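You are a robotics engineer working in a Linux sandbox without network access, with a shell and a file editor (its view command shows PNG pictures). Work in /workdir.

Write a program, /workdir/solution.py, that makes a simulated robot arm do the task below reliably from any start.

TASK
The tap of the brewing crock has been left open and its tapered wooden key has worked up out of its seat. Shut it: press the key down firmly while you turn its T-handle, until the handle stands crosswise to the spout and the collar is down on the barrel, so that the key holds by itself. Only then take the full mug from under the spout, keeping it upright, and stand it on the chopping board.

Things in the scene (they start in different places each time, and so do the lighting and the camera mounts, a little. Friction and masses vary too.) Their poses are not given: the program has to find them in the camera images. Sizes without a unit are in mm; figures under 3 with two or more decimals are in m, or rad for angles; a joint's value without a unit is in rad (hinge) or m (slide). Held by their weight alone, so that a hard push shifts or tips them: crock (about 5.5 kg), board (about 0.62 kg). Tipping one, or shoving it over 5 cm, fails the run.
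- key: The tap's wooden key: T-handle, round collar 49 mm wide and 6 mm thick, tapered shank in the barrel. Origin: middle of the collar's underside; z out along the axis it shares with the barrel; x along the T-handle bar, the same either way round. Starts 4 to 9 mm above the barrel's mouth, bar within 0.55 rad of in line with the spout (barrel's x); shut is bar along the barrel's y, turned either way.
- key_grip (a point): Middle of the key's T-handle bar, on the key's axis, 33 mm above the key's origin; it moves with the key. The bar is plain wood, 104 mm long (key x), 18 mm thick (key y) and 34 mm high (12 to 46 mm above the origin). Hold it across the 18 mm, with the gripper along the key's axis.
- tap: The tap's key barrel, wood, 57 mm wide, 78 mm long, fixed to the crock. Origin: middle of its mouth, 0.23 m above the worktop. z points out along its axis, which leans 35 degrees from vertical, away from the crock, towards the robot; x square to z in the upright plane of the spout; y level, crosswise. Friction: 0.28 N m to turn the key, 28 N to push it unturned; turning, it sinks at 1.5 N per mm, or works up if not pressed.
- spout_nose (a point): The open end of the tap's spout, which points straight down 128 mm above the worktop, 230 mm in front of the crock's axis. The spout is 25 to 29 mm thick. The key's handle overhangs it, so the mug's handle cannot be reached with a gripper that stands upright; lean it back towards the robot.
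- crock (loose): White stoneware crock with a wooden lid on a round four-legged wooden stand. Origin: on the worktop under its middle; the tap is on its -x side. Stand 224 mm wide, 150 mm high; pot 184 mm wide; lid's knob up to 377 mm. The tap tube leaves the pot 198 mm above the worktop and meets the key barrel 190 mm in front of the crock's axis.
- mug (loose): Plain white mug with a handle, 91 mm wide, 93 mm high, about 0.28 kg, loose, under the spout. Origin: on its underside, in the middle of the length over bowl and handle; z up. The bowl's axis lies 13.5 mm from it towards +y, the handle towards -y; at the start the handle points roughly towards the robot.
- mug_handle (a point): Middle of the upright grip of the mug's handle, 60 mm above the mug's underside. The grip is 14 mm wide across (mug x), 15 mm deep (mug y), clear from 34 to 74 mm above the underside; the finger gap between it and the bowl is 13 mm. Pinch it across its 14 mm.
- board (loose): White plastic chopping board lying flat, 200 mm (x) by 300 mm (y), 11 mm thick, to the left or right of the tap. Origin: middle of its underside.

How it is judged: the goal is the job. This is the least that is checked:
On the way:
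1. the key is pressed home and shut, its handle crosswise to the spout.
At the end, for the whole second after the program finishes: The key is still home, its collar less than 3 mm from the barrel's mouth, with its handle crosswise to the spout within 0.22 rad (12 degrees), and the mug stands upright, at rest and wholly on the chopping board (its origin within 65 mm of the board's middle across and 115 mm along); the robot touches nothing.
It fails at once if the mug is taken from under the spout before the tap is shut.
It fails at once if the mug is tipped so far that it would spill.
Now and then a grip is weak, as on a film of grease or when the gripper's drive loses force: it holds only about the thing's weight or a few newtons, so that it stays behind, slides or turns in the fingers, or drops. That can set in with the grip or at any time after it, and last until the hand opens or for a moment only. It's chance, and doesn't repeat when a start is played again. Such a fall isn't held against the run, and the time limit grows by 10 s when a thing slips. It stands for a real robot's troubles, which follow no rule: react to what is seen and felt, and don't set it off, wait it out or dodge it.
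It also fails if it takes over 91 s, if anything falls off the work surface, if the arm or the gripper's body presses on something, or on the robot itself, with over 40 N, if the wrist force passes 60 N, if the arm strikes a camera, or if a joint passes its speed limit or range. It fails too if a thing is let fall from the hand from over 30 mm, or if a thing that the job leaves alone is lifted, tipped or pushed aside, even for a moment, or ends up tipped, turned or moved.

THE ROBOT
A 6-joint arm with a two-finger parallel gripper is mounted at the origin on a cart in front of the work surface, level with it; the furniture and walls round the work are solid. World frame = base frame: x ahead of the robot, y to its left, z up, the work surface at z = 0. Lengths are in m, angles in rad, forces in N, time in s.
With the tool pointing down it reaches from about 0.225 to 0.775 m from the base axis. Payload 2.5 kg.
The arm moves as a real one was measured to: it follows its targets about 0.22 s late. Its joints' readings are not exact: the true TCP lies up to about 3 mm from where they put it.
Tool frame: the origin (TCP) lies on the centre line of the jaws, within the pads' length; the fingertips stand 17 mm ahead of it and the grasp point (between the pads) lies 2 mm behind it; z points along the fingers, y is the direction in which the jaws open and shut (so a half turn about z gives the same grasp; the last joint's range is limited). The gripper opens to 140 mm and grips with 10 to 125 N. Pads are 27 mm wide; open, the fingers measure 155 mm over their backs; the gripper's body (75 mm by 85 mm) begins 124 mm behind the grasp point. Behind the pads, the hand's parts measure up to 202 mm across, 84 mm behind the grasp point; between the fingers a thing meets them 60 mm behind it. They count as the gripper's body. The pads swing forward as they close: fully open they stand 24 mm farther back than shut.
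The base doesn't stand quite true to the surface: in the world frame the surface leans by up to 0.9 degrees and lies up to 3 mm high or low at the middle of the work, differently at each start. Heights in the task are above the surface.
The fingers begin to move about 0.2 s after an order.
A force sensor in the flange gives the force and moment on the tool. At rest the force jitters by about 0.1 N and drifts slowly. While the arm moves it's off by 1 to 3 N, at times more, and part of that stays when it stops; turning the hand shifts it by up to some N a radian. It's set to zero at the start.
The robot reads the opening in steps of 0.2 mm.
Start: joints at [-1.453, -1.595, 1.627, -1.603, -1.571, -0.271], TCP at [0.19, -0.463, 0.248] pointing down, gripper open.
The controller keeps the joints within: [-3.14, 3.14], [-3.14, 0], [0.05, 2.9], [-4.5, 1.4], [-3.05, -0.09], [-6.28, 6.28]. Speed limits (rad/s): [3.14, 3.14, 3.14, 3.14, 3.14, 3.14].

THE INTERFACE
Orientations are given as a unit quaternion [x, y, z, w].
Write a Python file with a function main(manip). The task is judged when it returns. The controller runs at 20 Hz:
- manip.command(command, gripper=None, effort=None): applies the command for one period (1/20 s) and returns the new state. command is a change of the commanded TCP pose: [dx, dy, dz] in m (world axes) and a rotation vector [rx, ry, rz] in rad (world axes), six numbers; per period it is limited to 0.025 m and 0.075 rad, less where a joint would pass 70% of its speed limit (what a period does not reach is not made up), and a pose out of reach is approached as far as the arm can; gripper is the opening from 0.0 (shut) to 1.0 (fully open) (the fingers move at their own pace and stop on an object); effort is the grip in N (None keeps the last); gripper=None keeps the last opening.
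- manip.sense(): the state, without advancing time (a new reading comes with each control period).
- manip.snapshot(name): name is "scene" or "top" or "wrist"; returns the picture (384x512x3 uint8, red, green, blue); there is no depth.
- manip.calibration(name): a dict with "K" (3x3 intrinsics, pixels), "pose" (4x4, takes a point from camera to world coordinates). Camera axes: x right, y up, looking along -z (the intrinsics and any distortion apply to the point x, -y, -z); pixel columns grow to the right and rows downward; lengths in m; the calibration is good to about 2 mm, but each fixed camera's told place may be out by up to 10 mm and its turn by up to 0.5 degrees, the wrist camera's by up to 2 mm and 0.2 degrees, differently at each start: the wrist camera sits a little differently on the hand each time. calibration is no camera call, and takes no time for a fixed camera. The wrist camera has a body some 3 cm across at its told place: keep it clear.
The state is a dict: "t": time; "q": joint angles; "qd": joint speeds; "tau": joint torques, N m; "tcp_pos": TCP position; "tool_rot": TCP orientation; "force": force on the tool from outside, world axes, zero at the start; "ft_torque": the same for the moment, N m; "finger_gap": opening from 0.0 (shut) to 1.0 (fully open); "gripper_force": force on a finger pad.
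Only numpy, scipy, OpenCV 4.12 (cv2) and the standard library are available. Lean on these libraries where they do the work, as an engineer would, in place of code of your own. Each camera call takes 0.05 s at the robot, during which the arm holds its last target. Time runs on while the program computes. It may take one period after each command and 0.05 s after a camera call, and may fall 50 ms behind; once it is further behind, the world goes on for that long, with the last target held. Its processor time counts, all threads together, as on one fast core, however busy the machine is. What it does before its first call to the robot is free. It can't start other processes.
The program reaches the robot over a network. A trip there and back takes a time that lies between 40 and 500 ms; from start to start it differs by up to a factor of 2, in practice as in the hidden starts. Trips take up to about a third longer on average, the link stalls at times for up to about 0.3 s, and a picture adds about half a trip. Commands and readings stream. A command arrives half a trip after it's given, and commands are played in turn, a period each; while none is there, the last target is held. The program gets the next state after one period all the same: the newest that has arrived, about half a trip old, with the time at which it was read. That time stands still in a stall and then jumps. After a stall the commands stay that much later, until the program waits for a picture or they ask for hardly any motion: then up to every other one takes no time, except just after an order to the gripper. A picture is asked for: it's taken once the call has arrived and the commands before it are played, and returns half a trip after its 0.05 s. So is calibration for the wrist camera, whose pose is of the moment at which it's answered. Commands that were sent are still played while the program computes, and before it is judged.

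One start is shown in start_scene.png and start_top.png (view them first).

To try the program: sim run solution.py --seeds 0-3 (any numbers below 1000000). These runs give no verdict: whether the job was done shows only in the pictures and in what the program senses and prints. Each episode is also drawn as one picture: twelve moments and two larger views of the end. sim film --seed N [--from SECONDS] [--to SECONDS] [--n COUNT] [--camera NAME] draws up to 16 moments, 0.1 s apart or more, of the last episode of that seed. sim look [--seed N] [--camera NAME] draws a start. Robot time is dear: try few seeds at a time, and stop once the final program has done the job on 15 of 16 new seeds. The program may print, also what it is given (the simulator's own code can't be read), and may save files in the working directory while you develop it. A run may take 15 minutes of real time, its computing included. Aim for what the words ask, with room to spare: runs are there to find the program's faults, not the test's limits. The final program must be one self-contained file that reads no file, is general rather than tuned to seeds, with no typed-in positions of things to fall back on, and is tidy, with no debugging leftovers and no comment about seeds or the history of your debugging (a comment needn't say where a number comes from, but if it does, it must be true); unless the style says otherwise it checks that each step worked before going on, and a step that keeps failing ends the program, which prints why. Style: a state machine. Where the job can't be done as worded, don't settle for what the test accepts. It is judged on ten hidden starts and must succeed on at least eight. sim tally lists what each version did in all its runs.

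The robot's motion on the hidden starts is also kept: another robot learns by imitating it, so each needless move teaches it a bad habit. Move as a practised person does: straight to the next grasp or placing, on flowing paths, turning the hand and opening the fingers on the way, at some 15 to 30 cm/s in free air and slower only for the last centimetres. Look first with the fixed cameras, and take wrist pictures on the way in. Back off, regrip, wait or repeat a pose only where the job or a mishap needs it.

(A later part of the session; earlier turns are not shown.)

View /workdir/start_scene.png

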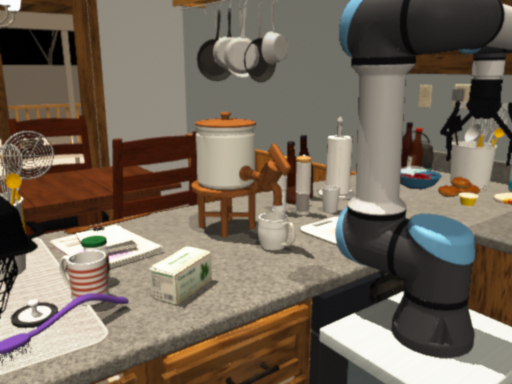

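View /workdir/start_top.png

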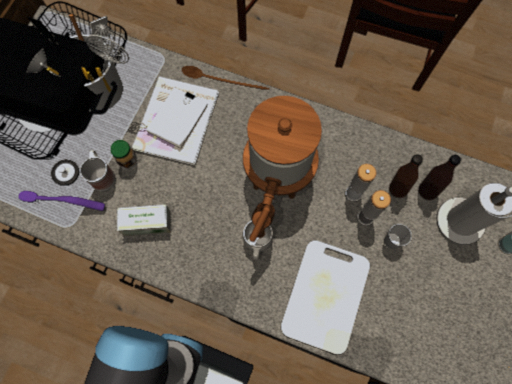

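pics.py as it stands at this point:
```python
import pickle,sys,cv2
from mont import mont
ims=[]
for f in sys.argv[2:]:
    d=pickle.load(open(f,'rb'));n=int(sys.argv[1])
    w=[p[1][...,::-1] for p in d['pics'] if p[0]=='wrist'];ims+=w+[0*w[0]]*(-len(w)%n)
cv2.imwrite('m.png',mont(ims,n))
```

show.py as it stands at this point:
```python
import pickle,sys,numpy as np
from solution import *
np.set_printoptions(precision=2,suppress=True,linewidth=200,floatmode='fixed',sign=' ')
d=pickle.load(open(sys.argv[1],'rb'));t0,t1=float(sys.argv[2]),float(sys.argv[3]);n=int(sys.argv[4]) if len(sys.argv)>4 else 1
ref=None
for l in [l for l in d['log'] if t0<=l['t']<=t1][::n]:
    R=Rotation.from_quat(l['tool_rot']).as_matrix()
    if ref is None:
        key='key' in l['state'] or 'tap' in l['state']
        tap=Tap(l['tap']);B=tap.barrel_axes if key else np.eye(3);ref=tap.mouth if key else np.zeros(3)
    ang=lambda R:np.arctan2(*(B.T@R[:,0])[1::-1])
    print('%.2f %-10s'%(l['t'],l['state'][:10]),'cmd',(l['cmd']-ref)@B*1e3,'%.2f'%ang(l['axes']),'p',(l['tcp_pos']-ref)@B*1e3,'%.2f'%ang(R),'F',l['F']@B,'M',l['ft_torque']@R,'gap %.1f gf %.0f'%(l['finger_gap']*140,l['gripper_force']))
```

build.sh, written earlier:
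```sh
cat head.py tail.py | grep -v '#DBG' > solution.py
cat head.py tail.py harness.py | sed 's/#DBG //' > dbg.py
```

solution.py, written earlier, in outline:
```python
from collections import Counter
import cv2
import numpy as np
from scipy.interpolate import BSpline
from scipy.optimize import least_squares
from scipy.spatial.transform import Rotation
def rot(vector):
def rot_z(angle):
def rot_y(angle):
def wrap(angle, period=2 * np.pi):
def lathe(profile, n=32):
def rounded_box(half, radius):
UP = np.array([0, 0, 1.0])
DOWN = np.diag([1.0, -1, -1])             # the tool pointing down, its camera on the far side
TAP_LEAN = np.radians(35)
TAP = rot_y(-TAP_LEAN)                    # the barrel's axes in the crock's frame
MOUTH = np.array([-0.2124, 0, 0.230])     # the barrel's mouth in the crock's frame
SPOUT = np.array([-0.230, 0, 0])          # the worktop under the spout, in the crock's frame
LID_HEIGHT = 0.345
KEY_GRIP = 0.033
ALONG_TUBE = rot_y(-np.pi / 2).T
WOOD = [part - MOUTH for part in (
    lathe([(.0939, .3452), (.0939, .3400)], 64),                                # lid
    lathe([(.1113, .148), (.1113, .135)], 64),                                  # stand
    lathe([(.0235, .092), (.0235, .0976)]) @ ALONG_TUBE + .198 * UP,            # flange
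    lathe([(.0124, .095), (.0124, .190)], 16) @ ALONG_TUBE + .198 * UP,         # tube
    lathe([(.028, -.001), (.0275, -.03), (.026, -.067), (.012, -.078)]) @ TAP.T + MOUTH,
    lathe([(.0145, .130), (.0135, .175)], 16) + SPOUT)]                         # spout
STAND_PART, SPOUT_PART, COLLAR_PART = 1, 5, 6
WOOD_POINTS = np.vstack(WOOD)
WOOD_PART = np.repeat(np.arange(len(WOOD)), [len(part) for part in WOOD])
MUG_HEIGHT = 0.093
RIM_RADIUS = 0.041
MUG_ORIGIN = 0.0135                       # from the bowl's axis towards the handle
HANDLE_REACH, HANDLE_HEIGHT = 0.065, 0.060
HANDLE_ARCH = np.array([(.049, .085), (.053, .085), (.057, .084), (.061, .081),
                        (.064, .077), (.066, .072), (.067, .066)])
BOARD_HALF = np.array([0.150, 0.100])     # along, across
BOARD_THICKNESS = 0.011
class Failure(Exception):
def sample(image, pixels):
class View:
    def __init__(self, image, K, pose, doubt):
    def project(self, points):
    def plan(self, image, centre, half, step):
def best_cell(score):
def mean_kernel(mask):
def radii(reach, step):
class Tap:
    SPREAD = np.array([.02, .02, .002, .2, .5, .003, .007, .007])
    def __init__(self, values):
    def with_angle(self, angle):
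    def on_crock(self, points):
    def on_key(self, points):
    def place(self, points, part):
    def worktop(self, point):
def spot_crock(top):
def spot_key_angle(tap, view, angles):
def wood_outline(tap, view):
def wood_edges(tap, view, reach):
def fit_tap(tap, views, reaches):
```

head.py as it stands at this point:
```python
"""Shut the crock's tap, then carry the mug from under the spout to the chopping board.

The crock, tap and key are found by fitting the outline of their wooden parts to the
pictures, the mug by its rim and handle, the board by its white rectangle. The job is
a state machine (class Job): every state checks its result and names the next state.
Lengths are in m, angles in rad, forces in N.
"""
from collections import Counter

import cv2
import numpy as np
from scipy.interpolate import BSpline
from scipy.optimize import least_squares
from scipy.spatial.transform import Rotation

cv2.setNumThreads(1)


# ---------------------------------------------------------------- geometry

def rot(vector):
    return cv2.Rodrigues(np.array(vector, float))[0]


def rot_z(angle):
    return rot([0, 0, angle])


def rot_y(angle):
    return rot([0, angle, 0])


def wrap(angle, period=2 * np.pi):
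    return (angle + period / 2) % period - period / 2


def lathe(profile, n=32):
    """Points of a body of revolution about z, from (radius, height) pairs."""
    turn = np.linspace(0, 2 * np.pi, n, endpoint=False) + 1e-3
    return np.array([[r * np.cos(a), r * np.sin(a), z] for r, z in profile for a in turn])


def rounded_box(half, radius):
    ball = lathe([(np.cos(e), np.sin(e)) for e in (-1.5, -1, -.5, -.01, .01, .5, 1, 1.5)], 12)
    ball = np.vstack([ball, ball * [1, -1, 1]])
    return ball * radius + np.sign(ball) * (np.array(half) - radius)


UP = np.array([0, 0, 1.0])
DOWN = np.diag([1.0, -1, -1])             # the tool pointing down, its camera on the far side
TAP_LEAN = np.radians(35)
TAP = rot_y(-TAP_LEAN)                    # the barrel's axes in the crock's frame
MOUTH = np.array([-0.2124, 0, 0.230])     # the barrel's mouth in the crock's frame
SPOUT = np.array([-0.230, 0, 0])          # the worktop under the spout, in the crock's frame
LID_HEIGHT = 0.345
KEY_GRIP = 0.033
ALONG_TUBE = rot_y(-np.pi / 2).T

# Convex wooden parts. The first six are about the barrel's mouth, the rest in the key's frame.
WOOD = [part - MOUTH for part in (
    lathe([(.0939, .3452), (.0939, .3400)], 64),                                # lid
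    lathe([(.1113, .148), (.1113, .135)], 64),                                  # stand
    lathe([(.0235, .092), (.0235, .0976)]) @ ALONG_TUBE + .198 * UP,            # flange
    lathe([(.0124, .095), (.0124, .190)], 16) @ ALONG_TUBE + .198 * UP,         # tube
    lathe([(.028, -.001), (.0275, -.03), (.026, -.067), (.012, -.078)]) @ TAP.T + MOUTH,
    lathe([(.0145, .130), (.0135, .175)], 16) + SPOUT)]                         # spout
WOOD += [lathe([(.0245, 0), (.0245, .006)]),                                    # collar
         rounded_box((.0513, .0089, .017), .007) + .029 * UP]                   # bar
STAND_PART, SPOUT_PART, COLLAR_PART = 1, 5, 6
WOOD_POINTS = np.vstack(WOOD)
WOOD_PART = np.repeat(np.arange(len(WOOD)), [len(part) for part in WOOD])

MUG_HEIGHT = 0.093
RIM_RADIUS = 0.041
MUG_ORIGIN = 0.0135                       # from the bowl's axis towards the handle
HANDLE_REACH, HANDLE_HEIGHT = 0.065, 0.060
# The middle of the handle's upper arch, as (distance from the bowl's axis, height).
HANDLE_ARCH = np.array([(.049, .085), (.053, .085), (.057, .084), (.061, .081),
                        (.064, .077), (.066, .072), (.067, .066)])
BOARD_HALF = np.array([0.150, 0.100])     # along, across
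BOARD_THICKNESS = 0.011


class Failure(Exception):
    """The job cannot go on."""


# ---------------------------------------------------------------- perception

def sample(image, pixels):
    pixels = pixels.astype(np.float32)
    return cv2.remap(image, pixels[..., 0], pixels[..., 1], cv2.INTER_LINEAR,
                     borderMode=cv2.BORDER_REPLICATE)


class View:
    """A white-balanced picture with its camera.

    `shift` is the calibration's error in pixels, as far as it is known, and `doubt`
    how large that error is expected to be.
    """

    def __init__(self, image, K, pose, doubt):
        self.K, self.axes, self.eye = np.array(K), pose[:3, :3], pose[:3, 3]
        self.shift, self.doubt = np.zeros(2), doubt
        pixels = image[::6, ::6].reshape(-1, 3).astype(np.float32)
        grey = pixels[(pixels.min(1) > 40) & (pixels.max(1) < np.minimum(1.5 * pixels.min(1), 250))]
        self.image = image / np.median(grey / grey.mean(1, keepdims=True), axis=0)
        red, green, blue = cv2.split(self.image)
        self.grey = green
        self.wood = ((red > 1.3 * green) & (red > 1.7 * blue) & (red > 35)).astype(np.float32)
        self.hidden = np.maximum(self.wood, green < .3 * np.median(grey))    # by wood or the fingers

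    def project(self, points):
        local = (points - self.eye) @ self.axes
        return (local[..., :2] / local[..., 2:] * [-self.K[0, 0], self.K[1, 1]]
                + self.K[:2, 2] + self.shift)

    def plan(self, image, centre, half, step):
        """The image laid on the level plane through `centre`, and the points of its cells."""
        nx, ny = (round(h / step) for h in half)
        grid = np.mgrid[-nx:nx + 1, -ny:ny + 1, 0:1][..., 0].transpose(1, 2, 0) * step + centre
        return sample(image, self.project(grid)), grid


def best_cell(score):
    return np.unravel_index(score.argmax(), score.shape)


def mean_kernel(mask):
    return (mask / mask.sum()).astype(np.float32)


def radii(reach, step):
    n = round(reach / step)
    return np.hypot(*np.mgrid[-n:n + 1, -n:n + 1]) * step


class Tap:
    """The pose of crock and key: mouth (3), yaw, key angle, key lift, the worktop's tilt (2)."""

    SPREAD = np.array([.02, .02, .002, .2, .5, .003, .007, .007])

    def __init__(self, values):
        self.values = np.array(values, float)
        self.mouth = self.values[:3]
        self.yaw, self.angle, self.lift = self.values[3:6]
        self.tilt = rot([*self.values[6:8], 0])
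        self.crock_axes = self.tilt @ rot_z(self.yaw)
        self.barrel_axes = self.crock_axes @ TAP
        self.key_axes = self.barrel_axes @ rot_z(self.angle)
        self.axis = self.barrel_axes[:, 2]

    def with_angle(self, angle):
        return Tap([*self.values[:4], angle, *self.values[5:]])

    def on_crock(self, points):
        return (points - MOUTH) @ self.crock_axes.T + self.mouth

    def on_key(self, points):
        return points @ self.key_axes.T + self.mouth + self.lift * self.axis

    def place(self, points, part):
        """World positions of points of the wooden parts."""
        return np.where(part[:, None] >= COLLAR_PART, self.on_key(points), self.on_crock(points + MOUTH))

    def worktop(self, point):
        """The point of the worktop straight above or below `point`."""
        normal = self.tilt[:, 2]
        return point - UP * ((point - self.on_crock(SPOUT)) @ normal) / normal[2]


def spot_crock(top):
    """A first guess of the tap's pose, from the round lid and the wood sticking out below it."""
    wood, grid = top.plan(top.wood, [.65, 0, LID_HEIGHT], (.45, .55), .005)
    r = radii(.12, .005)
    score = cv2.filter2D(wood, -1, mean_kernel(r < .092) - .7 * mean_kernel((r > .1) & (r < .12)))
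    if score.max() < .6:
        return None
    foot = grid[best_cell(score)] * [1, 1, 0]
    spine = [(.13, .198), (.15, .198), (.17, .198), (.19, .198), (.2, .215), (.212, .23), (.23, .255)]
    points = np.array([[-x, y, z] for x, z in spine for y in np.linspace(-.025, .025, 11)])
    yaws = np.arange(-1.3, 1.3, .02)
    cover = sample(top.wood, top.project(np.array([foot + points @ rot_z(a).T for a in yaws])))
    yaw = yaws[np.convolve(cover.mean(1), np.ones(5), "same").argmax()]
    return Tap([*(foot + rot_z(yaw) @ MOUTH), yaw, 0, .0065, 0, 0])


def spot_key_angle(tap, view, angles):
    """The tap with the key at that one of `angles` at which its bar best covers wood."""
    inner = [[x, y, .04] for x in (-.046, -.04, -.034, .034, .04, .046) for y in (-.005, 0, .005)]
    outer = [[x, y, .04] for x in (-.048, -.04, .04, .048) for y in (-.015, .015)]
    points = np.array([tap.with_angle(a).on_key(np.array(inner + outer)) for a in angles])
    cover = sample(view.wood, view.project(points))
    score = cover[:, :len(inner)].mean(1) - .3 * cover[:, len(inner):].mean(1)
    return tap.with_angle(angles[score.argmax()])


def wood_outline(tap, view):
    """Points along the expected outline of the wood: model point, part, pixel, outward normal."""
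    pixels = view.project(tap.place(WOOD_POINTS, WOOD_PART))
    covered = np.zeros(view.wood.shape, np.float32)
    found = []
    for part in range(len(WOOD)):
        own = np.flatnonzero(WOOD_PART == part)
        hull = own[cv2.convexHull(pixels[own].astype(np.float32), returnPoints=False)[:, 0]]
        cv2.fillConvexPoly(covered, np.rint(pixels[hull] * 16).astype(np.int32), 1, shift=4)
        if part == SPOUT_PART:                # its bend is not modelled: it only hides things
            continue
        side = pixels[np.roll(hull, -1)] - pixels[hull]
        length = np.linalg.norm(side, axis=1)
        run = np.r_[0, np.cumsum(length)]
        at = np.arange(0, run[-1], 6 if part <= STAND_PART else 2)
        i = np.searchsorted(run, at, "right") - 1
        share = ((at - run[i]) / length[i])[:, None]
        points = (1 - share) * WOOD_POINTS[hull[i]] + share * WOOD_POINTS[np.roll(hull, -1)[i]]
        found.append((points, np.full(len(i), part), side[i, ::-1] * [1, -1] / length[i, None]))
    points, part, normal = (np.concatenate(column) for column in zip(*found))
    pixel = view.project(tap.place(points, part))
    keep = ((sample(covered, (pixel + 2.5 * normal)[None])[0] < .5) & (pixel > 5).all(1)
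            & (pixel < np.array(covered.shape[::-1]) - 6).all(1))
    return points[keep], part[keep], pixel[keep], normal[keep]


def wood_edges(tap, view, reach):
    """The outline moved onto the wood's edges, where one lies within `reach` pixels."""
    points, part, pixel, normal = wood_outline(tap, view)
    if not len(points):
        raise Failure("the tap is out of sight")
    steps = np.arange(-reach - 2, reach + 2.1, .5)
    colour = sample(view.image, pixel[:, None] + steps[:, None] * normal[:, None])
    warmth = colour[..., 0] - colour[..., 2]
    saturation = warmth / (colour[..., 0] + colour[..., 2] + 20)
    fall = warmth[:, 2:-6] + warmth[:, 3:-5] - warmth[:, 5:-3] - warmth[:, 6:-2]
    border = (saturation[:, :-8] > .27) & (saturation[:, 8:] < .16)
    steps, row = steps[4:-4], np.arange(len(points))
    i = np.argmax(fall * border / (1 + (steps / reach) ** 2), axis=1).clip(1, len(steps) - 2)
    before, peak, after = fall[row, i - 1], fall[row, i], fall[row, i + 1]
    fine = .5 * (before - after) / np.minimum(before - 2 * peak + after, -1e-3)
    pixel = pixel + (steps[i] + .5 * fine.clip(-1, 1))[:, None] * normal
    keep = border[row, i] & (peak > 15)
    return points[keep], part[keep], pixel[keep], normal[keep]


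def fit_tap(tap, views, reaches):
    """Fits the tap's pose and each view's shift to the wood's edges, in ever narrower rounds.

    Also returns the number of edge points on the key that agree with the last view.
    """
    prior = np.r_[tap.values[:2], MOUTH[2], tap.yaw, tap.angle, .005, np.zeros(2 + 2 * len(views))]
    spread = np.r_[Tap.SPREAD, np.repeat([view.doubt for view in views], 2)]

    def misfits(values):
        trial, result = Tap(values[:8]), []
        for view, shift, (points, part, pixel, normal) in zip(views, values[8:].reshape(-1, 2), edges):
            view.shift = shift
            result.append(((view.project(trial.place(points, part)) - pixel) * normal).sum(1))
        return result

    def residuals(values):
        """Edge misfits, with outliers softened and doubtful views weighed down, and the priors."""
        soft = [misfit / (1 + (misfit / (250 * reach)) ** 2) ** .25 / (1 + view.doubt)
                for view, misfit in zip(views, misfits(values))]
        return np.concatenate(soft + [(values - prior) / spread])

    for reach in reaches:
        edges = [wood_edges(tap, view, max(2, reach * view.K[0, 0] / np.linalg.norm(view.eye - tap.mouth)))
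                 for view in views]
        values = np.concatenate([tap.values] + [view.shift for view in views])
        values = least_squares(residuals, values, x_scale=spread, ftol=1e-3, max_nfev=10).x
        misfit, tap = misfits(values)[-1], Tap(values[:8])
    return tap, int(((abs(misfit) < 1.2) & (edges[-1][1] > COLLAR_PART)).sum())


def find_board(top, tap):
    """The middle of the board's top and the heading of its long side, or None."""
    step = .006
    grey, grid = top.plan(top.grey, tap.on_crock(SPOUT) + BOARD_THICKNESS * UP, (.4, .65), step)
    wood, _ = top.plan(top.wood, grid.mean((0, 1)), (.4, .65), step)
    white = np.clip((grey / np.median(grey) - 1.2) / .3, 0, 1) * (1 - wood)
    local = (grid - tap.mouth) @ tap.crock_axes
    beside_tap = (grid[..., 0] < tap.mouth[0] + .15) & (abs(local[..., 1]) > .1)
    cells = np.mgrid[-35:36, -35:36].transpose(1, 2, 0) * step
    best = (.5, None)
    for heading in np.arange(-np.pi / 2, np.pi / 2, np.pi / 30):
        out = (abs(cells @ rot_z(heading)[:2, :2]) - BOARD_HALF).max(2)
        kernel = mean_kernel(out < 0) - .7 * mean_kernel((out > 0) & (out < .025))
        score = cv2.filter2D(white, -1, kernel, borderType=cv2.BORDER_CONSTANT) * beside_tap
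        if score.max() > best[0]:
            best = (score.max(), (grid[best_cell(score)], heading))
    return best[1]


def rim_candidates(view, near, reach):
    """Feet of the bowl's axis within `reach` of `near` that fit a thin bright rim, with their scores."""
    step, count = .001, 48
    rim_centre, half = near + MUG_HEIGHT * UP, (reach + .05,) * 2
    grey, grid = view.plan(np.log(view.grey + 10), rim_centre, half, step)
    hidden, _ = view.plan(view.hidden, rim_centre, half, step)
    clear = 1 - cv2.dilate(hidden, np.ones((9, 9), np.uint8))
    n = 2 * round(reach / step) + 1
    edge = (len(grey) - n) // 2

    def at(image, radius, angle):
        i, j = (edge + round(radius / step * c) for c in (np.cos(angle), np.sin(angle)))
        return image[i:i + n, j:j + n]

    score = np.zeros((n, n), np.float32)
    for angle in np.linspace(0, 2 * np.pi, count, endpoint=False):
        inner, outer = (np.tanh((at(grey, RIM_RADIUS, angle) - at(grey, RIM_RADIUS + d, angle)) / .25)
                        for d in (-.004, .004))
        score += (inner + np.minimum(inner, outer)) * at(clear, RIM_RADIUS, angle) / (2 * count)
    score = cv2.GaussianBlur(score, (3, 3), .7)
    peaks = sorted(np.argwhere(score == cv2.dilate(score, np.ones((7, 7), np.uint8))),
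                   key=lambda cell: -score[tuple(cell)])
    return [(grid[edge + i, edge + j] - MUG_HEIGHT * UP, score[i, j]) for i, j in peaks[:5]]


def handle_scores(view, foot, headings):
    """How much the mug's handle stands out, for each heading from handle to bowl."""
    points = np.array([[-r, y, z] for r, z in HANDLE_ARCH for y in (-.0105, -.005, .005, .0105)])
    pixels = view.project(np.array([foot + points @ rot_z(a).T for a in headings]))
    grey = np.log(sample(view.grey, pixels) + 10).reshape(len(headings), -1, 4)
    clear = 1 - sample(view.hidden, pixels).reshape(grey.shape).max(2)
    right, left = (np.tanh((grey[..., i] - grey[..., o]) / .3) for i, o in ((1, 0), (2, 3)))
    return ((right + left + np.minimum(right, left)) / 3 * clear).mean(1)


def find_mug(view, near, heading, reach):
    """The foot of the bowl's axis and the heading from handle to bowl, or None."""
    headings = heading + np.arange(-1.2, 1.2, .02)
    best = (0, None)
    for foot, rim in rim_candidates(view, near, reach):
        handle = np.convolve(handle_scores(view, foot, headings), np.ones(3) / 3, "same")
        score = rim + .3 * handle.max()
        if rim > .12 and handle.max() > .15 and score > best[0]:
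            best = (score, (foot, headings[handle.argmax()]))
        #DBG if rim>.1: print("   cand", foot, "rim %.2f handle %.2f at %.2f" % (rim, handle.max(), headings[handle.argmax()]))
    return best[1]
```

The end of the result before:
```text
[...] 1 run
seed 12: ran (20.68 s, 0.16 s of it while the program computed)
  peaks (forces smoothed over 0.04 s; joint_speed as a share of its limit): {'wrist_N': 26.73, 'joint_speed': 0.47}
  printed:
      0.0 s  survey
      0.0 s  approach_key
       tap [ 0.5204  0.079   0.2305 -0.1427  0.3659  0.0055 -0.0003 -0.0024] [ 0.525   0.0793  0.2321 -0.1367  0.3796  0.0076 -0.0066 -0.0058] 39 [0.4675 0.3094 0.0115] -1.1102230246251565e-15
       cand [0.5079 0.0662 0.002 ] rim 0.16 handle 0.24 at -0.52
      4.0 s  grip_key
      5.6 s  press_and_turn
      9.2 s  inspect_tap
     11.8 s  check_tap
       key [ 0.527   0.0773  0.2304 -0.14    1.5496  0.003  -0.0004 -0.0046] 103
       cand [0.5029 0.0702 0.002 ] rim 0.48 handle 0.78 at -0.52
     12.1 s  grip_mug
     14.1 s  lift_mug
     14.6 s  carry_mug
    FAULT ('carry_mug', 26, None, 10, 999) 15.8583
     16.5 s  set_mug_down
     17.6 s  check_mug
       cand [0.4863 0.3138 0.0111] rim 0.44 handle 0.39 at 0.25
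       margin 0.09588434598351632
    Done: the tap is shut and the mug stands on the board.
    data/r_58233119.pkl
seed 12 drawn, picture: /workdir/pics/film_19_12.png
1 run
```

```bash
cd /workdir; python3 pics.py 3 data/r_56845067.pkl; python3 show.py data/r_56845067.pkl 21.5 27 2;  python3 show.py data/r_56845067.pkl 12.3 14.4 2; sim film --seed 11 --from 21.5 --to 27.5 --n 16 --camera wrist
```

View /workdir/m.png

```text
21.51 carry_mug  cmd [ 430.97  145.74   75.52] -0.43 p [ 436.89  100.23   75.38] -0.56 F [-0.12 -1.41 -3.00] M [-0.07 -1.49  0.01] gap 8.8 gf 107
21.61 carry_mug  cmd [ 429.20  158.72   75.38] -0.36 p [ 435.62  110.52   75.41] -0.54 F [ 0.53 -0.26 -2.77] M [-0.05 -1.51 -0.01] gap 8.8 gf 107
21.70 carry_mug  cmd [ 427.50  171.26   75.25] -0.29 p [ 434.17  121.85   75.36] -0.52 F [-0.24  0.31 -2.64] M [-0.01 -1.53 -0.01] gap 8.8 gf 107
21.80 carry_mug  cmd [ 425.83  183.54   75.12] -0.21 p [ 432.42  134.90   75.17] -0.47 F [-0.50 -0.88 -2.43] M [ 0.01 -1.55 -0.01] gap 8.8 gf 107
21.90 carry_mug  cmd [ 424.17  195.74   74.98] -0.13 p [ 430.63  147.94   74.96] -0.41 F [-0.13  0.91 -2.59] M [ 0.01 -1.56 -0.00] gap 8.8 gf 107
22.01 carry_mug  cmd [ 422.51  208.03   74.85] -0.05 p [ 428.70  161.76   74.73] -0.34 F [-1.00  0.15 -2.21] M [ 0.01 -1.55 -0.00] gap 10.7 gf 62
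22.11 carry_mug  cmd [ 420.80  220.57   74.71] 0.02 p [ 426.97  174.25   74.54] -0.26 F [-1.01 -0.59 -2.20] M [ 0.01 -1.56 -0.00] gap 10.7 gf 62
22.21 carry_mug  cmd [ 419.04  233.55   74.57] 0.09 p [ 425.52  186.57   74.65] -0.19 F [-3.93 -1.91  5.39] M [-0.78 -1.35  0.06] gap 13.5 gf 4
22.29 carry_mug  cmd [ 417.19  247.17   74.43] 0.15 p [ 424.15  196.60   74.57] -0.12 F [-0.39 -2.92 -2.28] M [-1.16 -1.27  0.14] gap 13.6 gf 13
22.41 carry_mug  cmd [ 415.27  261.30   74.27] 0.20 p [ 422.16  210.87   74.31] -0.04 F [ 1.28 -3.22 -0.97] M [-1.14 -0.95  0.11] gap 13.6 gf 17
22.51 carry_mug  cmd [ 413.67  273.07   74.15] 0.22 p [ 420.37  223.49   74.12] 0.03 F [ 0.07 -2.40 -0.92] M [-0.81 -1.35  0.07] gap 13.6 gf 16
22.60 carry_mug  cmd [ 412.55  281.27   73.33] 0.22 p [ 419.10  233.64   74.15] 0.09 F [-1.65 -5.32  0.93] M [-1.88 -1.30  0.15] gap 13.6 gf 22
22.69 carry_mug  cmd [ 411.85  286.49   70.84] 0.22 p [ 417.71  244.81   74.21] 0.14 F [ 0.59 -5.12 -0.75] M [-1.59 -1.01  0.11] gap 13.6 gf 21
22.81 catch_mug  cmd [ 415.19  262.72   70.84] 0.22 p [ 415.84  259.36   74.22] 0.18 F [ 1.00 -2.24  1.31] M [-0.79 -0.86  0.07] gap 13.6 gf 14
22.90 catch_mug  cmd [ 415.19  262.72   70.84] 0.22 p [ 414.46  269.27   73.91] 0.20 F [-0.30 -1.85  0.23] M [-0.20 -1.00  0.08] gap 13.6 gf 8
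23.01 catch_mug  cmd [ 415.19  262.72   70.84] 0.22 p [ 413.50  276.15   72.86] 0.22 F [-1.66  2.43  2.33] M [ 0.55 -0.85  0.01] gap 13.6 gf 7
23.11 catch_mug  cmd [ 415.19  262.72   70.84] 0.22 p [ 414.05  271.22   71.72] 0.22 F [ 0.49  0.55  0.12] M [ 0.28 -0.85  0.00] gap 13.6 gf 8
23.20 catch_mug  cmd [ 415.19  262.72   68.96] 0.22 p [ 414.65  267.06   71.28] 0.22 F [-0.60  0.15  0.88] M [ 0.23 -0.79  0.00] gap 13.6 gf 8
23.29 catch_mug  cmd [ 415.19  262.72   68.69] 0.22 p [ 414.99  264.74   71.09] 0.22 F [-0.04 -0.34  0.11] M [-0.08 -0.83  0.03] gap 13.6 gf 7
23.41 catch_mug  cmd [ 415.19  262.72   68.45] 0.22 p [ 415.13  263.45   70.90] 0.22 F [-0.90  0.50  0.58] M [-0.03 -0.90  0.04] gap 13.6 gf 7
23.49 catch_mug  cmd [ 415.19  262.72   68.17] 0.22 p [ 415.21  263.09   70.32] 0.22 F [-0.77  0.55  1.64] M [-0.03 -0.86  0.03] gap 13.6 gf 7
23.61 catch_mug  cmd [ 415.19  262.72   67.31] 0.22 p [ 415.28  262.89   69.50] 0.22 F [-1.19  0.75  2.39] M [ 0.02 -0.77  0.01] gap 13.6 gf 6
23.71 catch_mug  cmd [ 415.19  262.72   66.83] 0.22 p [ 415.30  262.83   69.04] 0.22 F [-1.09  0.75  2.90] M [ 0.06 -0.75  0.01] gap 13.6 gf 6
23.81 catch_mug  cmd [ 415.19  262.72   66.37] 0.22 p [ 415.32  262.82   68.65] 0.22 F [-1.27  0.59  2.66] M [ 0.08 -0.75  0.01] gap 13.6 gf 6
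23.90 catch_mug  cmd [ 415.19  262.72   65.87] 0.22 p [ 415.32  262.82   68.12] 0.22 F [-1.06  0.29  2.66] M [ 0.10 -0.75  0.01] gap 13.6 gf 5
24.01 catch_mug  cmd [ 415.19  262.72   65.31] 0.22 p [ 415.30  262.82   67.48] 0.22 F [-1.24  0.60  2.50] M [ 0.15 -0.78  0.01] gap 13.6 gf 5
24.10 catch_mug  cmd [ 415.19  262.72   64.84] 0.22 p [ 415.30  262.83   67.01] 0.22 F [-1.19  0.61  2.78] M [ 0.16 -0.77  0.02] gap 13.6 gf 5
24.21 catch_mug  cmd [ 415.19  262.72   64.22] 0.22 p [ 415.29  262.83   66.47] 0.22 F [-0.93  0.71  2.53] M [ 0.19 -0.80  0.02] gap 13.6 gf 4
24.29 catch_mug  cmd [ 415.19  262.72   63.67] 0.22 p [ 415.20  262.60   65.83] 0.22 F [ 0.26 -1.39 -0.53] M [-0.45 -0.95  0.03] gap 13.6 gf 3
24.40 catch_mug  cmd [ 415.19  262.72   62.91] 0.22 p [ 415.07  262.69   65.12] 0.22 F [-0.88  0.42  0.45] M [ 0.06 -1.08  0.05] gap 13.6 gf 3
24.50 catch_mug  cmd [ 415.19  262.72   62.36] 0.22 p [ 415.11  262.77   64.65] 0.22 F [-1.18  0.84  1.48] M [ 0.25 -1.03  0.03] gap 13.6 gf 3
24.61 catch_mug  cmd [ 415.19  262.72   61.90] 0.22 p [ 415.13  262.79   64.08] 0.22 F [-1.15  0.45  1.29] M [ 0.24 -1.01  0.03] gap 13.6 gf 2
24.71 catch_mug  cmd [ 415.19  262.72   61.33] 0.22 p [ 415.13  262.80   63.45] 0.22 F [-1.55  0.08  1.07] M [ 0.22 -0.99  0.02] gap 13.6 gf 2
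24.81 catch_mug  cmd [ 415.19  262.72   60.69] 0.22 p [ 415.12  262.81   62.84] 0.22 F [-1.29  0.31  0.78] M [ 0.23 -1.01  0.03] gap 13.6 gf 2
24.91 catch_mug  cmd [ 415.19  262.72   60.07] 0.22 p [ 415.13  262.80   62.30] 0.22 F [-0.92 -0.08  0.54] M [ 0.23 -1.00  0.03] gap 13.6 gf 2
25.01 catch_mug  cmd [ 415.19  262.72   59.52] 0.22 p [ 415.12  262.80   61.73] 0.22 F [-0.91 -0.07  0.51] M [ 0.22 -1.00  0.03] gap 13.6 gf 2
25.11 catch_mug  cmd [ 415.19  262.72   58.94] 0.22 p [ 415.13  262.80   61.14] 0.22 F [-0.39 -0.19  0.18] M [ 0.22 -1.00  0.03] gap 13.6 gf 2
25.20 catch_mug  cmd [ 415.19  262.72   58.34] 0.22 p [ 415.12  262.80   60.59] 0.22 F [-0.57 -0.32  0.58] M [ 0.21 -1.00  0.04] gap 13.6 gf 2
25.31 catch_mug  cmd [ 415.19  262.72   57.75] 0.22 p [ 415.13  262.79   59.96] 0.22 F [-0.88 -0.70  0.93] M [ 0.20 -1.00  0.03] gap 13.6 gf 2
25.41 catch_mug  cmd [ 415.19  262.72   57.22] 0.22 p [ 415.12  262.80   59.38] 0.22 F [-0.86 -0.32  0.81] M [ 0.20 -0.99  0.04] gap 13.6 gf 2
25.50 catch_mug  cmd [ 415.19  262.72   56.59] 0.22 p [ 415.13  262.79   58.85] 0.22 F [-1.26 -0.16  0.97] M [ 0.21 -1.00  0.03] gap 13.6 gf 2
25.60 catch_mug  cmd [ 415.19  262.72   56.01] 0.22 p [ 415.12  262.79   58.26] 0.22 F [-0.88 -0.18  1.26] M [ 0.19 -1.00  0.04] gap 13.6 gf 2
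25.71 catch_mug  cmd [ 415.19  262.72   55.52] 0.22 p [ 415.12  262.79   57.63] 0.22 F [-0.68  0.26  1.61] M [ 0.17 -1.00  0.03] gap 13.6 gf 2
25.78 catch_mug  cmd [ 415.19  262.72   54.83] 0.22 p [ 415.13  262.78   57.19] 0.22 F [-0.90  0.23  1.61] M [ 0.17 -1.00  0.03] gap 13.6 gf 2
25.91 catch_mug  cmd [ 415.19  262.72   54.26] 0.22 p [ 415.12  262.78   56.47] 0.22 F [-0.64 -0.11  1.52] M [ 0.16 -1.01  0.04] gap 13.6 gf 2
26.01 catch_mug  cmd [ 415.19  262.72   53.73] 0.22 p [ 415.12  262.77   55.90] 0.22 F [-0.53 -0.39  1.22] M [ 0.16 -1.00  0.05] gap 13.6 gf 2
26.10 catch_mug  cmd [ 415.19  262.72   53.15] 0.22 p [ 415.12  262.77   55.36] 0.22 F [-0.99  0.05  1.57] M [ 0.17 -1.00  0.04] gap 13.6 gf 2
26.20 catch_mug  cmd [ 415.19  262.72   52.58] 0.22 p [ 415.13  262.78   54.80] 0.22 F [-1.16 -0.05  1.66] M [ 0.17 -0.97  0.03] gap 13.6 gf 2
26.31 catch_mug  cmd [ 415.19  262.72   51.96] 0.22 p [ 415.15  262.80   54.19] 0.22 F [-1.52 -0.28  1.78] M [ 0.21 -0.94  0.03] gap 13.6 gf 2
26.41 catch_mug  cmd [ 415.19  262.72   53.95] 0.22 p [ 415.17  262.82   53.64] 0.22 F [-1.40 -0.07  1.90] M [ 0.24 -0.92  0.03] gap 13.6 gf 2
26.51 check_mug  cmd [ 415.19  262.72   53.95] 0.22 p [ 415.19  262.84   53.10] 0.22 F [-1.22  0.34  2.09] M [ 0.29 -0.89  0.03] gap 13.6 gf 2
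26.60 check_mug  cmd [ 415.19  262.72   53.95] 0.22 p [ 415.22  262.85   52.65] 0.22 F [-1.52  0.42  2.38] M [ 0.29 -0.83  0.02] gap 13.5 gf 2
26.71 check_mug  cmd [ 415.19  262.72   53.95] 0.22 p [ 415.17  262.71   52.94] 0.22 F [-0.03 -0.75 -0.36] M [-0.15 -0.92  0.05] gap 13.5 gf 2
26.81 check_mug  cmd [ 415.19  262.72   53.95] 0.22 p [ 415.12  262.71   53.38] 0.22 F [-0.88 -0.24  0.80] M [ 0.01 -1.04  0.01] gap 19.5 gf 0
26.91 check_mug  cmd [ 414.81  262.64   54.71] 0.22 p [ 415.13  262.90   53.73] 0.22 F [ 0.49 -0.41  0.61] M [-0.06 -0.82 -0.00] gap 44.2 gf 0
27.00 check_mug  cmd [ 411.91  261.98   60.57] 0.22 p [ 415.15  262.76   53.83] 0.22 F [ 0.13 -0.01  0.71] M [-0.01 -0.86 -0.00] gap 63.4 gf 0
12.32 grip_key   cmd [-0.00 -0.00 34.87] 1.35 p [-0.01  0.00 35.51] 1.35 F [ 0.20  0.26  0.64] M [ 1.09 -0.24 -0.01] gap 64.0 gf 0
12.42 grip_key   cmd [-0.00 -0.00 34.87] 1.35 p [-0.02  0.00 35.13] 1.35 F [ 0.42  0.16  0.61] M [ 1.10 -0.24 -0.00] gap 43.7 gf 0
12.51 grip_key   cmd [-0.00 -0.00 34.87] 1.35 p [-0.01  0.00 34.98] 1.35 F [ 0.22  0.07  1.20] M [ 1.15 -0.24 -0.01] gap 20.8 gf 0
12.62 press_and_ cmd [-0.01 -0.00 33.06] 1.36 p [-0.26  0.18 35.02] 1.35 F [-5.51  0.33  9.70] M [ 3.01 -0.51 -0.05] gap 14.4 gf 98
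12.72 press_and_ cmd [-0.03 -0.00 33.02] 1.38 p [-0.25  0.18 35.02] 1.35 F [-5.38  0.58  9.69] M [ 3.05 -0.54 -0.07] gap 14.4 gf 98
12.81 press_and_ cmd [-0.06 -0.00 33.02] 1.40 p [-0.24  0.18 34.98] 1.35 F [-6.15  0.23 11.55] M [ 3.23 -0.64 -0.07] gap 14.4 gf 98
12.90 press_and_ cmd [-0.10 -0.00 33.04] 1.42 p [-0.05  0.20 34.65] 1.35 F [-8.74  0.25 20.92] M [ 3.95 -0.89 -0.04] gap 14.4 gf 99
13.02 press_and_ cmd [-0.16 -0.00 32.65] 1.44 p [  0.31   0.20  34.22] 1.37 F [-7.00  0.47 21.76] M [ 3.45 -0.75  0.20] gap 14.4 gf 99
13.11 press_and_ cmd [-0.20 -0.00 32.43] 1.46 p [  0.46   0.19  34.06] 1.38 F [-6.77  0.35 23.09] M [ 3.34 -0.72  0.27] gap 14.4 gf 99
13.20 press_and_ cmd [-0.24 -0.00 32.38] 1.48 p [  0.52   0.17  33.98] 1.40 F [-7.09  0.09 23.56] M [ 3.34 -0.70  0.28] gap 14.4 gf 99
13.31 press_and_ cmd [-0.28 -0.00 32.27] 1.50 p [  0.63   0.16  33.84] 1.42 F [-6.37 -0.12 24.74] M [ 3.20 -0.63  0.27] gap 14.4 gf 99
13.40 press_and_ cmd [-0.31 -0.00 32.19] 1.52 p [  0.72   0.15  33.74] 1.43 F [-6.43 -0.02 25.22] M [ 3.12 -0.61  0.27] gap 14.4 gf 100
13.51 press_and_ cmd [-0.35 -0.00 32.09] 1.54 p [  0.80   0.15  33.66] 1.45 F [-6.27 -0.49 26.53] M [ 3.04 -0.55  0.27] gap 14.4 gf 100
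13.61 press_and_ cmd [-0.38 -0.00 32.06] 1.56 p [  0.84   0.15  33.61] 1.47 F [-6.53 -0.67 27.18] M [ 2.99 -0.50  0.28] gap 14.4 gf 100
13.72 press_and_ cmd [-0.41 -0.00 32.02] 1.57 p [  0.88   0.15  33.56] 1.49 F [-5.67 -0.79 27.24] M [ 2.93 -0.44  0.27] gap 14.4 gf 100
13.82 press_and_ cmd [-0.44 -0.00 31.99] 1.57 p [  0.92   0.15  33.52] 1.51 F [-6.19 -0.55 28.40] M [ 2.87 -0.39  0.27] gap 14.4 gf 100
13.92 press_and_ cmd [-0.47 -0.00 31.98] 1.57 p [  0.95   0.15  33.49] 1.53 F [-5.40 -0.22 28.06] M [ 2.82 -0.33  0.28] gap 14.4 gf 100
14.02 press_and_ cmd [-0.49 -0.00 31.95] 1.57 p [  0.98   0.15  33.47] 1.55 F [-4.86 -0.05 29.13] M [ 2.80 -0.28  0.29] gap 14.4 gf 100
14.11 inspect_ta cmd [-0.49 -0.00 31.95] 1.57 p [  0.98   0.15  33.45] 1.56 F [-5.22 -0.43 29.57] M [ 2.79 -0.25  0.28] gap 14.4 gf 100
14.22 inspect_ta cmd [-0.49 -0.00 31.95] 1.57 p [  0.98   0.15  33.44] 1.57 F [-5.01 -0.44 29.84] M [ 2.78 -0.25  0.27] gap 14.4 gf 100
14.32 inspect_ta cmd [-0.49 -0.00 31.95] 1.57 p [  0.98   0.14  33.43] 1.57 F [-5.06 -0.18 30.07] M [ 2.78 -0.25  0.28] gap 14.4 gf 100
picture: /workdir/pics/part_0_11.png
```

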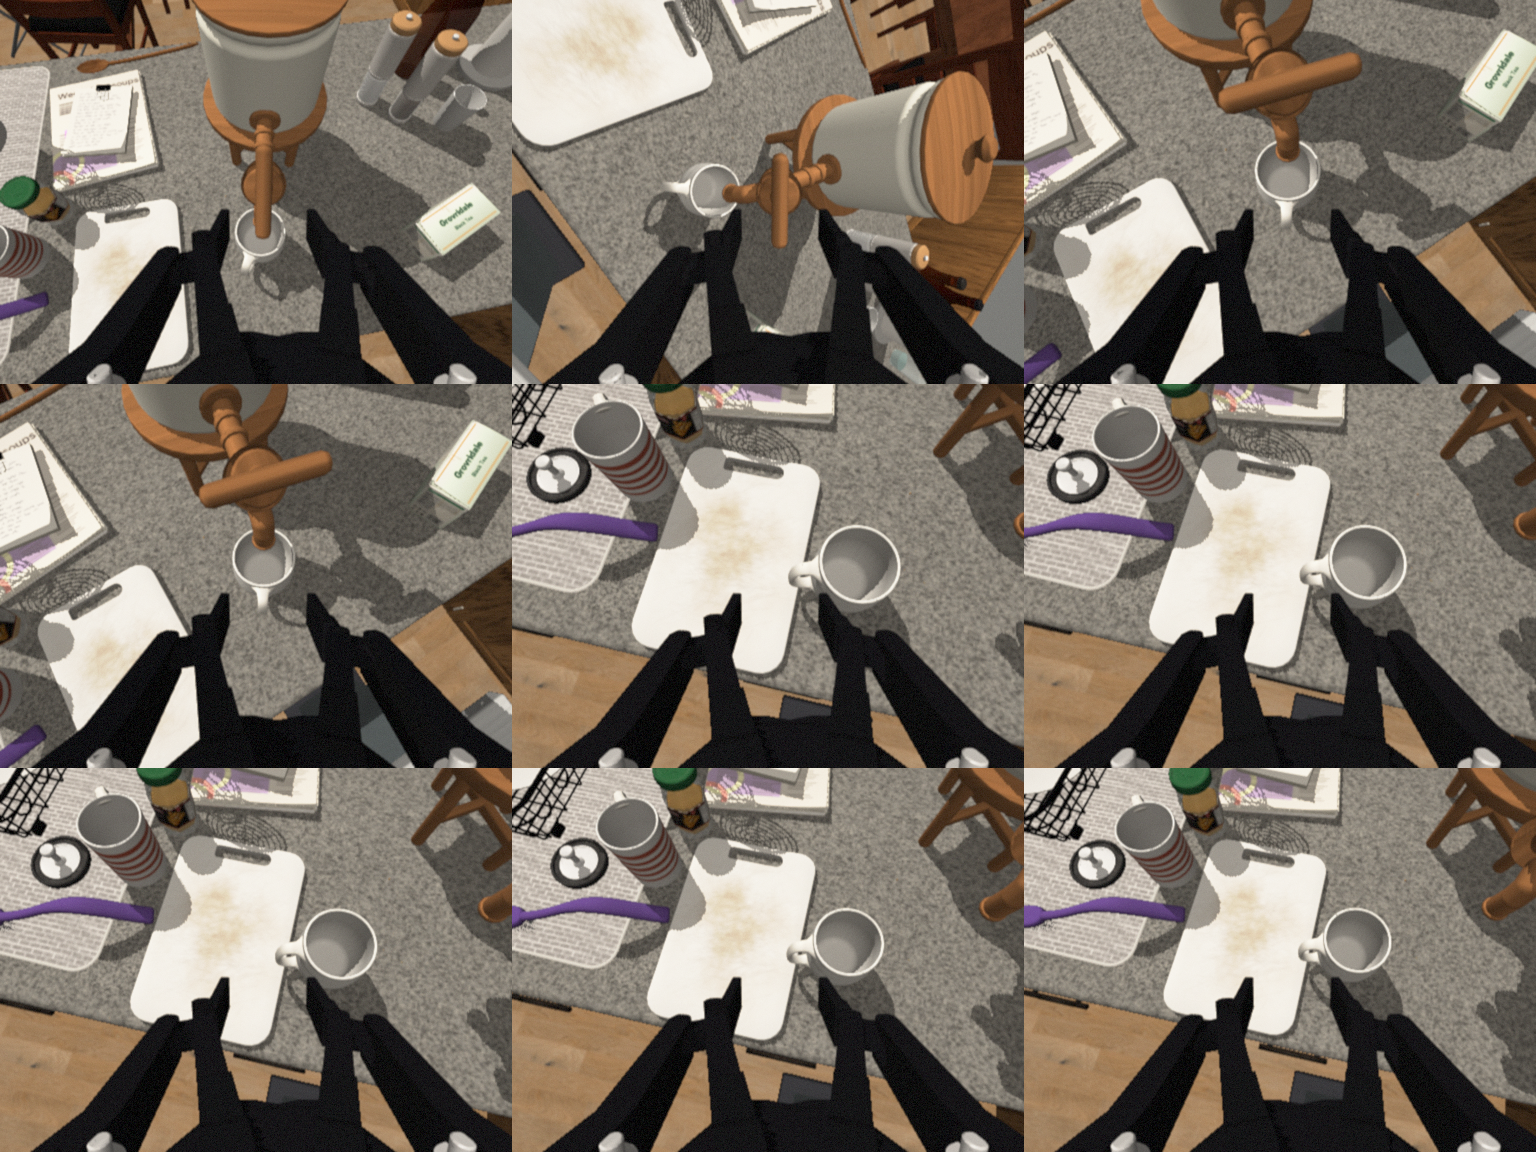

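View /workdir/pics/part_0_11.png

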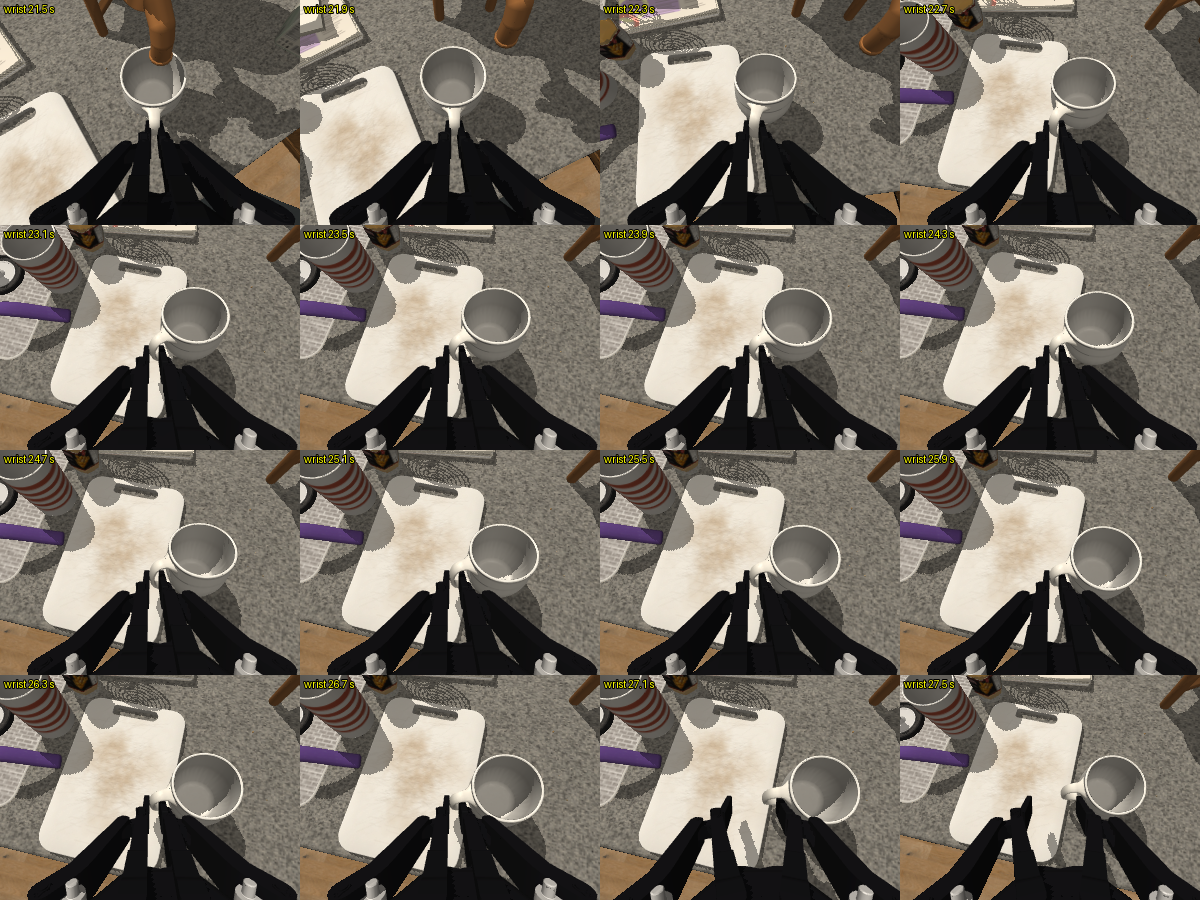

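```bash
cd /workdir; python3 - <<'E'
s=open('head.py').read()
a=s.index("def spot_key_angle");b=s.index("def wood_outline")
s=s[:a]+s[b:]
s=s.replace('''def fit_tap(''','''def bar_support(tap, view):
    """How many points of the bar's expected outline lie on an edge, the near ones counting most."""
    points, part, pixel, normal = wood_edges(tap, view, 4)
    misfit = ((view.project(tap.place(points, part)) - pixel) * normal).sum(1)
    return (1 / (1 + (misfit[part > COLLAR_PART] / 1.5) ** 2)).sum()


def spot_key_angle(tap, view, angles):
    return max((tap.with_angle(angle) for angle in angles), key=lambda trial: bar_support(trial, view))


def fit_tap(''')
s=s.replace('''in ever narrower rounds.

    Also returns the number of edge points on the key that agree with the last view.
    """''','''in ever narrower rounds."""''')
s=s.replace('''        values = least_squares(residuals, values, x_scale=spread, ftol=1e-3, max_nfev=10).x
        misfit, tap = misfits(values)[-1], Tap(values[:8])
    return tap, int(((abs(misfit) < 1.2) & (edges[-1][1] > COLLAR_PART)).sum())
''','''        values = least_squares(residuals, values, x_scale=spread, ftol=1e-3, max_nfev=10).x
        tap = adopt(values)
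    return tap
''')
a=s.index("    def misfits(values)");b=s.index("    for reach in reaches")
s=s[:a]+'''    def adopt(values):
        for view, shift in zip(views, values[8:].reshape(-1, 2)):
            view.shift = shift
        return Tap(values[:8])

    def residuals(values):
        """The priors, and the edges' misfits with outliers softened and doubtful views weighed down."""
        trial, result = adopt(values), [(values - prior) / spread]
        for view, seen in zip(views, edges):
            misfit = edge_misfits(trial, view, seen)
            result.append(misfit / (1 + (misfit / (250 * reach)) ** 2) ** .25 / (1 + view.doubt))
        return np.concatenate(result)

'''+s[b:]
a=s.index("def bar_support");b=s.index("def spot_key_angle")
s=s[:a]+'''def edge_misfits(tap, view, edges):
    points, part, pixel, normal = edges
    return ((view.project(tap.place(points, part)) - pixel) * normal).sum(1)


def bar_support(tap, view):
    """How many points of the bar's expected outline lie on an edge, the near ones counting most."""
    edges = wood_edges(tap, view, 4)
    misfit = edge_misfits(tap, view, edges)[edges[1] == BAR_PART]
    return (1 / (1 + (misfit / 1.5) ** 2)).sum()


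'''+s[b:]
s=s.replace("COLLAR_PART = 1, 5, 6","COLLAR_PART, BAR_PART = 1, 5, 6, 7")
s=s.replace("heading + np.arange(-1.2, 1.2, .02)","heading + np.arange(-swing, swing, .02)").replace("def find_mug(view, near, heading, reach)","def find_mug(view, near, heading, reach, swing)")
s=s.replace('''    """The foot of the bowl's axis and the heading from handle to bowl, or None."""''','''    """The foot of the bowl's axis and the heading from handle to bowl, or None.

    They are sought within `reach` of `near` and within `swing` of `heading`.
    """''')
open('head.py','w').write(s)
E
sh build.sh
cat > t9.py <<'E'
import pickle,glob,time
from solution import *
np.set_printoptions(precision=3,suppress=True,linewidth=150)
def wv(d,p):
    T=np.eye(4);T[:3,:3]=Rotation.from_quat(p[2]['tool_rot']).as_matrix();T[:3,3]=p[2]['tcp_pos']
    return View(p[1],d['cal']['wrist']['K'],T@d['mount'],.5)
if __name__=='__main__':
  for f in sorted(glob.glob('data/r_*')):
    d=pickle.load(open(f,'rb'));top,scene=[View(p[1],**d['cal'][p[0]],doubt=2.5) for p in d['pics'][:2]]
    t=time.time();tap=fit_tap(spot_crock(top),[top],(.015,.008));tap=spot_key_angle(tap,top,np.arange(-.6,.61,.1));a0=tap.angle
    tap=fit_tap(tap,[scene,top],(.02,.01,.005));a1=tap.angle;t=time.time()-t
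    W=[wv(d,p) for p in d['pics'] if p[0]=='wrist'];tap=fit_tap(tap,[scene,top,W[0]],(.015,.006,.003))
    A=np.arange(-np.pi/2,np.pi/2,.08);o=''
    for w in W[:2]:
        S=np.array([bar_support(tap.with_angle(a),w) for a in A]);i=S.argmax();o+=' | scan %.2f %.0f other %.0f'%(A[i],S[i],S[abs(wrap(A-A[i],np.pi))>.3].max())
    t2=fit_tap(tap.with_angle(np.pi/2),[W[1]],(.008,.004,.003))
    print(f,'%.2f %.2f %.2f'%(a0,a1,tap.angle),'sup %.0f'%bar_support(tap,W[0]),o,'shut %.2f %.0f'%(t2.angle,bar_support(t2,W[1])),'%.2fs'%t)
    for w,reach in [(w,.13) for w in W[-1:]] if '56845067' not in f else [(w,.13) for w in W[4:]]:
        near=np.array([.482,.278,.005]) if '56845067' in f else w.eye*[1,1,0]+.09*w.axes[:,1]*[1,1,0]+[0,0,.011]
        t=time.time();C=rim_candidates(w,near,reach);t=time.time()-t
        H=np.arange(-np.pi,np.pi,.02);s=handle_scores(w,C[0][0],H);h=H[s.argmax()]
        print('      rim',C[0][0],np.array([c[1] for c in C]),'handle %.2f %.2f other %.2f'%(h,s.max(),s[abs(wrap(H-h))>.35].max()),'%.2fs'%t)
E
OMP_NUM_THREADS=1 python3 t9.py
```

```text
data/r_49980825.pkl 0.20 0.24 0.25 sup 32  | scan 0.27 30 other 10 | scan 1.55 71 other 38 shut 1.55 88 0.06s
      rim [0.487 0.304 0.011] [0.466 0.146 0.131 0.112 0.089] handle 0.24 0.67 other 0.31 0.03s
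data/r_50472079.pkl -0.30 -0.29 -0.26 sup 34  | scan -0.29 28 other 8 | scan -1.49 47 other 31 shut 1.58 97 0.05s
      rim [ 0.471 -0.295  0.011] [0.444 0.099 0.083 0.073 0.067] handle -0.20 0.71 other 0.31 0.03s
data/r_56529202.pkl -0.00 -0.03 -0.00 sup 43  | scan 0.03 32 other 5 | scan -1.57 49 other 13 shut 1.59 85 0.05s
      rim [ 0.472 -0.291  0.011] [0.37  0.099 0.08  0.077 0.073] handle -0.52 0.36 other 0.28 0.02s
data/r_56845067.pkl -0.00 0.03 0.00 sup 37  | scan 0.03 32 other 6 | scan 1.47 30 other 12 shut 1.35 58 0.06s
      rim [0.447 0.187 0.005] [0.129 0.118 0.105 0.099 0.099] handle -0.98 0.60 other 0.28 0.02s
      rim [0.448 0.186 0.005] [0.153 0.129 0.105 0.089 0.089] handle -0.94 0.38 other 0.35 0.02s
      rim [0.448 0.185 0.005] [0.199 0.14  0.115 0.101 0.092] handle -1.30 0.37 other 0.33 0.02s
      rim [0.448 0.185 0.005] [0.227 0.147 0.12  0.115 0.101] handle -0.92 0.38 other 0.35 0.02s
      rim [0.448 0.185 0.005] [0.279 0.16  0.122 0.112 0.107] handle -0.90 0.43 other 0.42 0.02s
data/r_58058153.pkl 0.10 0.11 0.13 sup 34  | scan 0.11 29 other 5 | scan 1.55 42 other 9 shut 1.55 58 0.05s
      rim [ 0.47  -0.302  0.011] [0.374 0.096 0.073 0.071 0.07 ] handle -0.24 0.34 other 0.31 0.02s
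data/r_58233119.pkl 0.40 0.37 0.38 sup 35  | scan 0.35 26 other 20 | scan -1.57 45 other 19 shut 1.55 96 0.05s
      rim [0.486 0.314 0.011] [0.432 0.127 0.103 0.103 0.099] handle 0.26 0.37 other 0.29 0.03s
data/r_58768694.pkl 0.40 0.36 0.38 sup 36  | scan 0.35 24 other 7 | scan 1.55 72 other 18 shut 1.54 93 0.06s
      rim [0.488 0.307 0.011] [0.449 0.164 0.132 0.125 0.1  ] handle 0.24 0.62 other 0.27 0.03s
data/r_58827808.pkl 0.20 0.17 0.18 sup 34  | scan 0.19 32 other 3 | scan 1.55 31 other 8 shut 1.54 48 0.05s
      rim [ 0.47  -0.297  0.011] [0.501 0.101 0.083 0.08  0.075] handle -0.18 0.71 other 0.28 0.03s
data/r_59684858.pkl 0.10 0.05 0.07 sup 35  | scan 0.03 31 other 4 | scan 1.55 69 other 38 shut 1.54 92 0.06s
      rim [ 0.469 -0.305  0.011] [0.444 0.086 0.082 0.081 0.075] handle -0.22 0.50 other 0.25 0.02s
data/r_59738001.pkl -0.00 -0.02 0.03 sup 44  | scan 0.03 43 other 5 | scan 1.55 33 other 16 shut 1.54 56 0.05s
      rim [ 0.477 -0.314  0.011] [0.455 0.097 0.087 0.079 0.076] handle -0.22 0.59 other 0.26 0.03s
data/r_60884803.pkl 0.20 0.14 0.15 sup 33  | scan 0.11 27 other 8 | scan 1.47 34 other 10 shut 1.54 70 0.05s
      rim [ 0.467 -0.305  0.011] [0.481 0.093 0.093 0.089 0.087] handle -0.60 0.48 other 0.27 0.03s
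data/r_61194637.pkl 0.20 0.20 0.22 sup 34  | scan 0.19 24 other 12 | scan 1.55 63 other 22 shut 1.55 98 0.05s
      rim [0.482 0.319 0.011] [0.474 0.097 0.093 0.087 0.084] handle 0.24 0.55 other 0.25 0.02s
```

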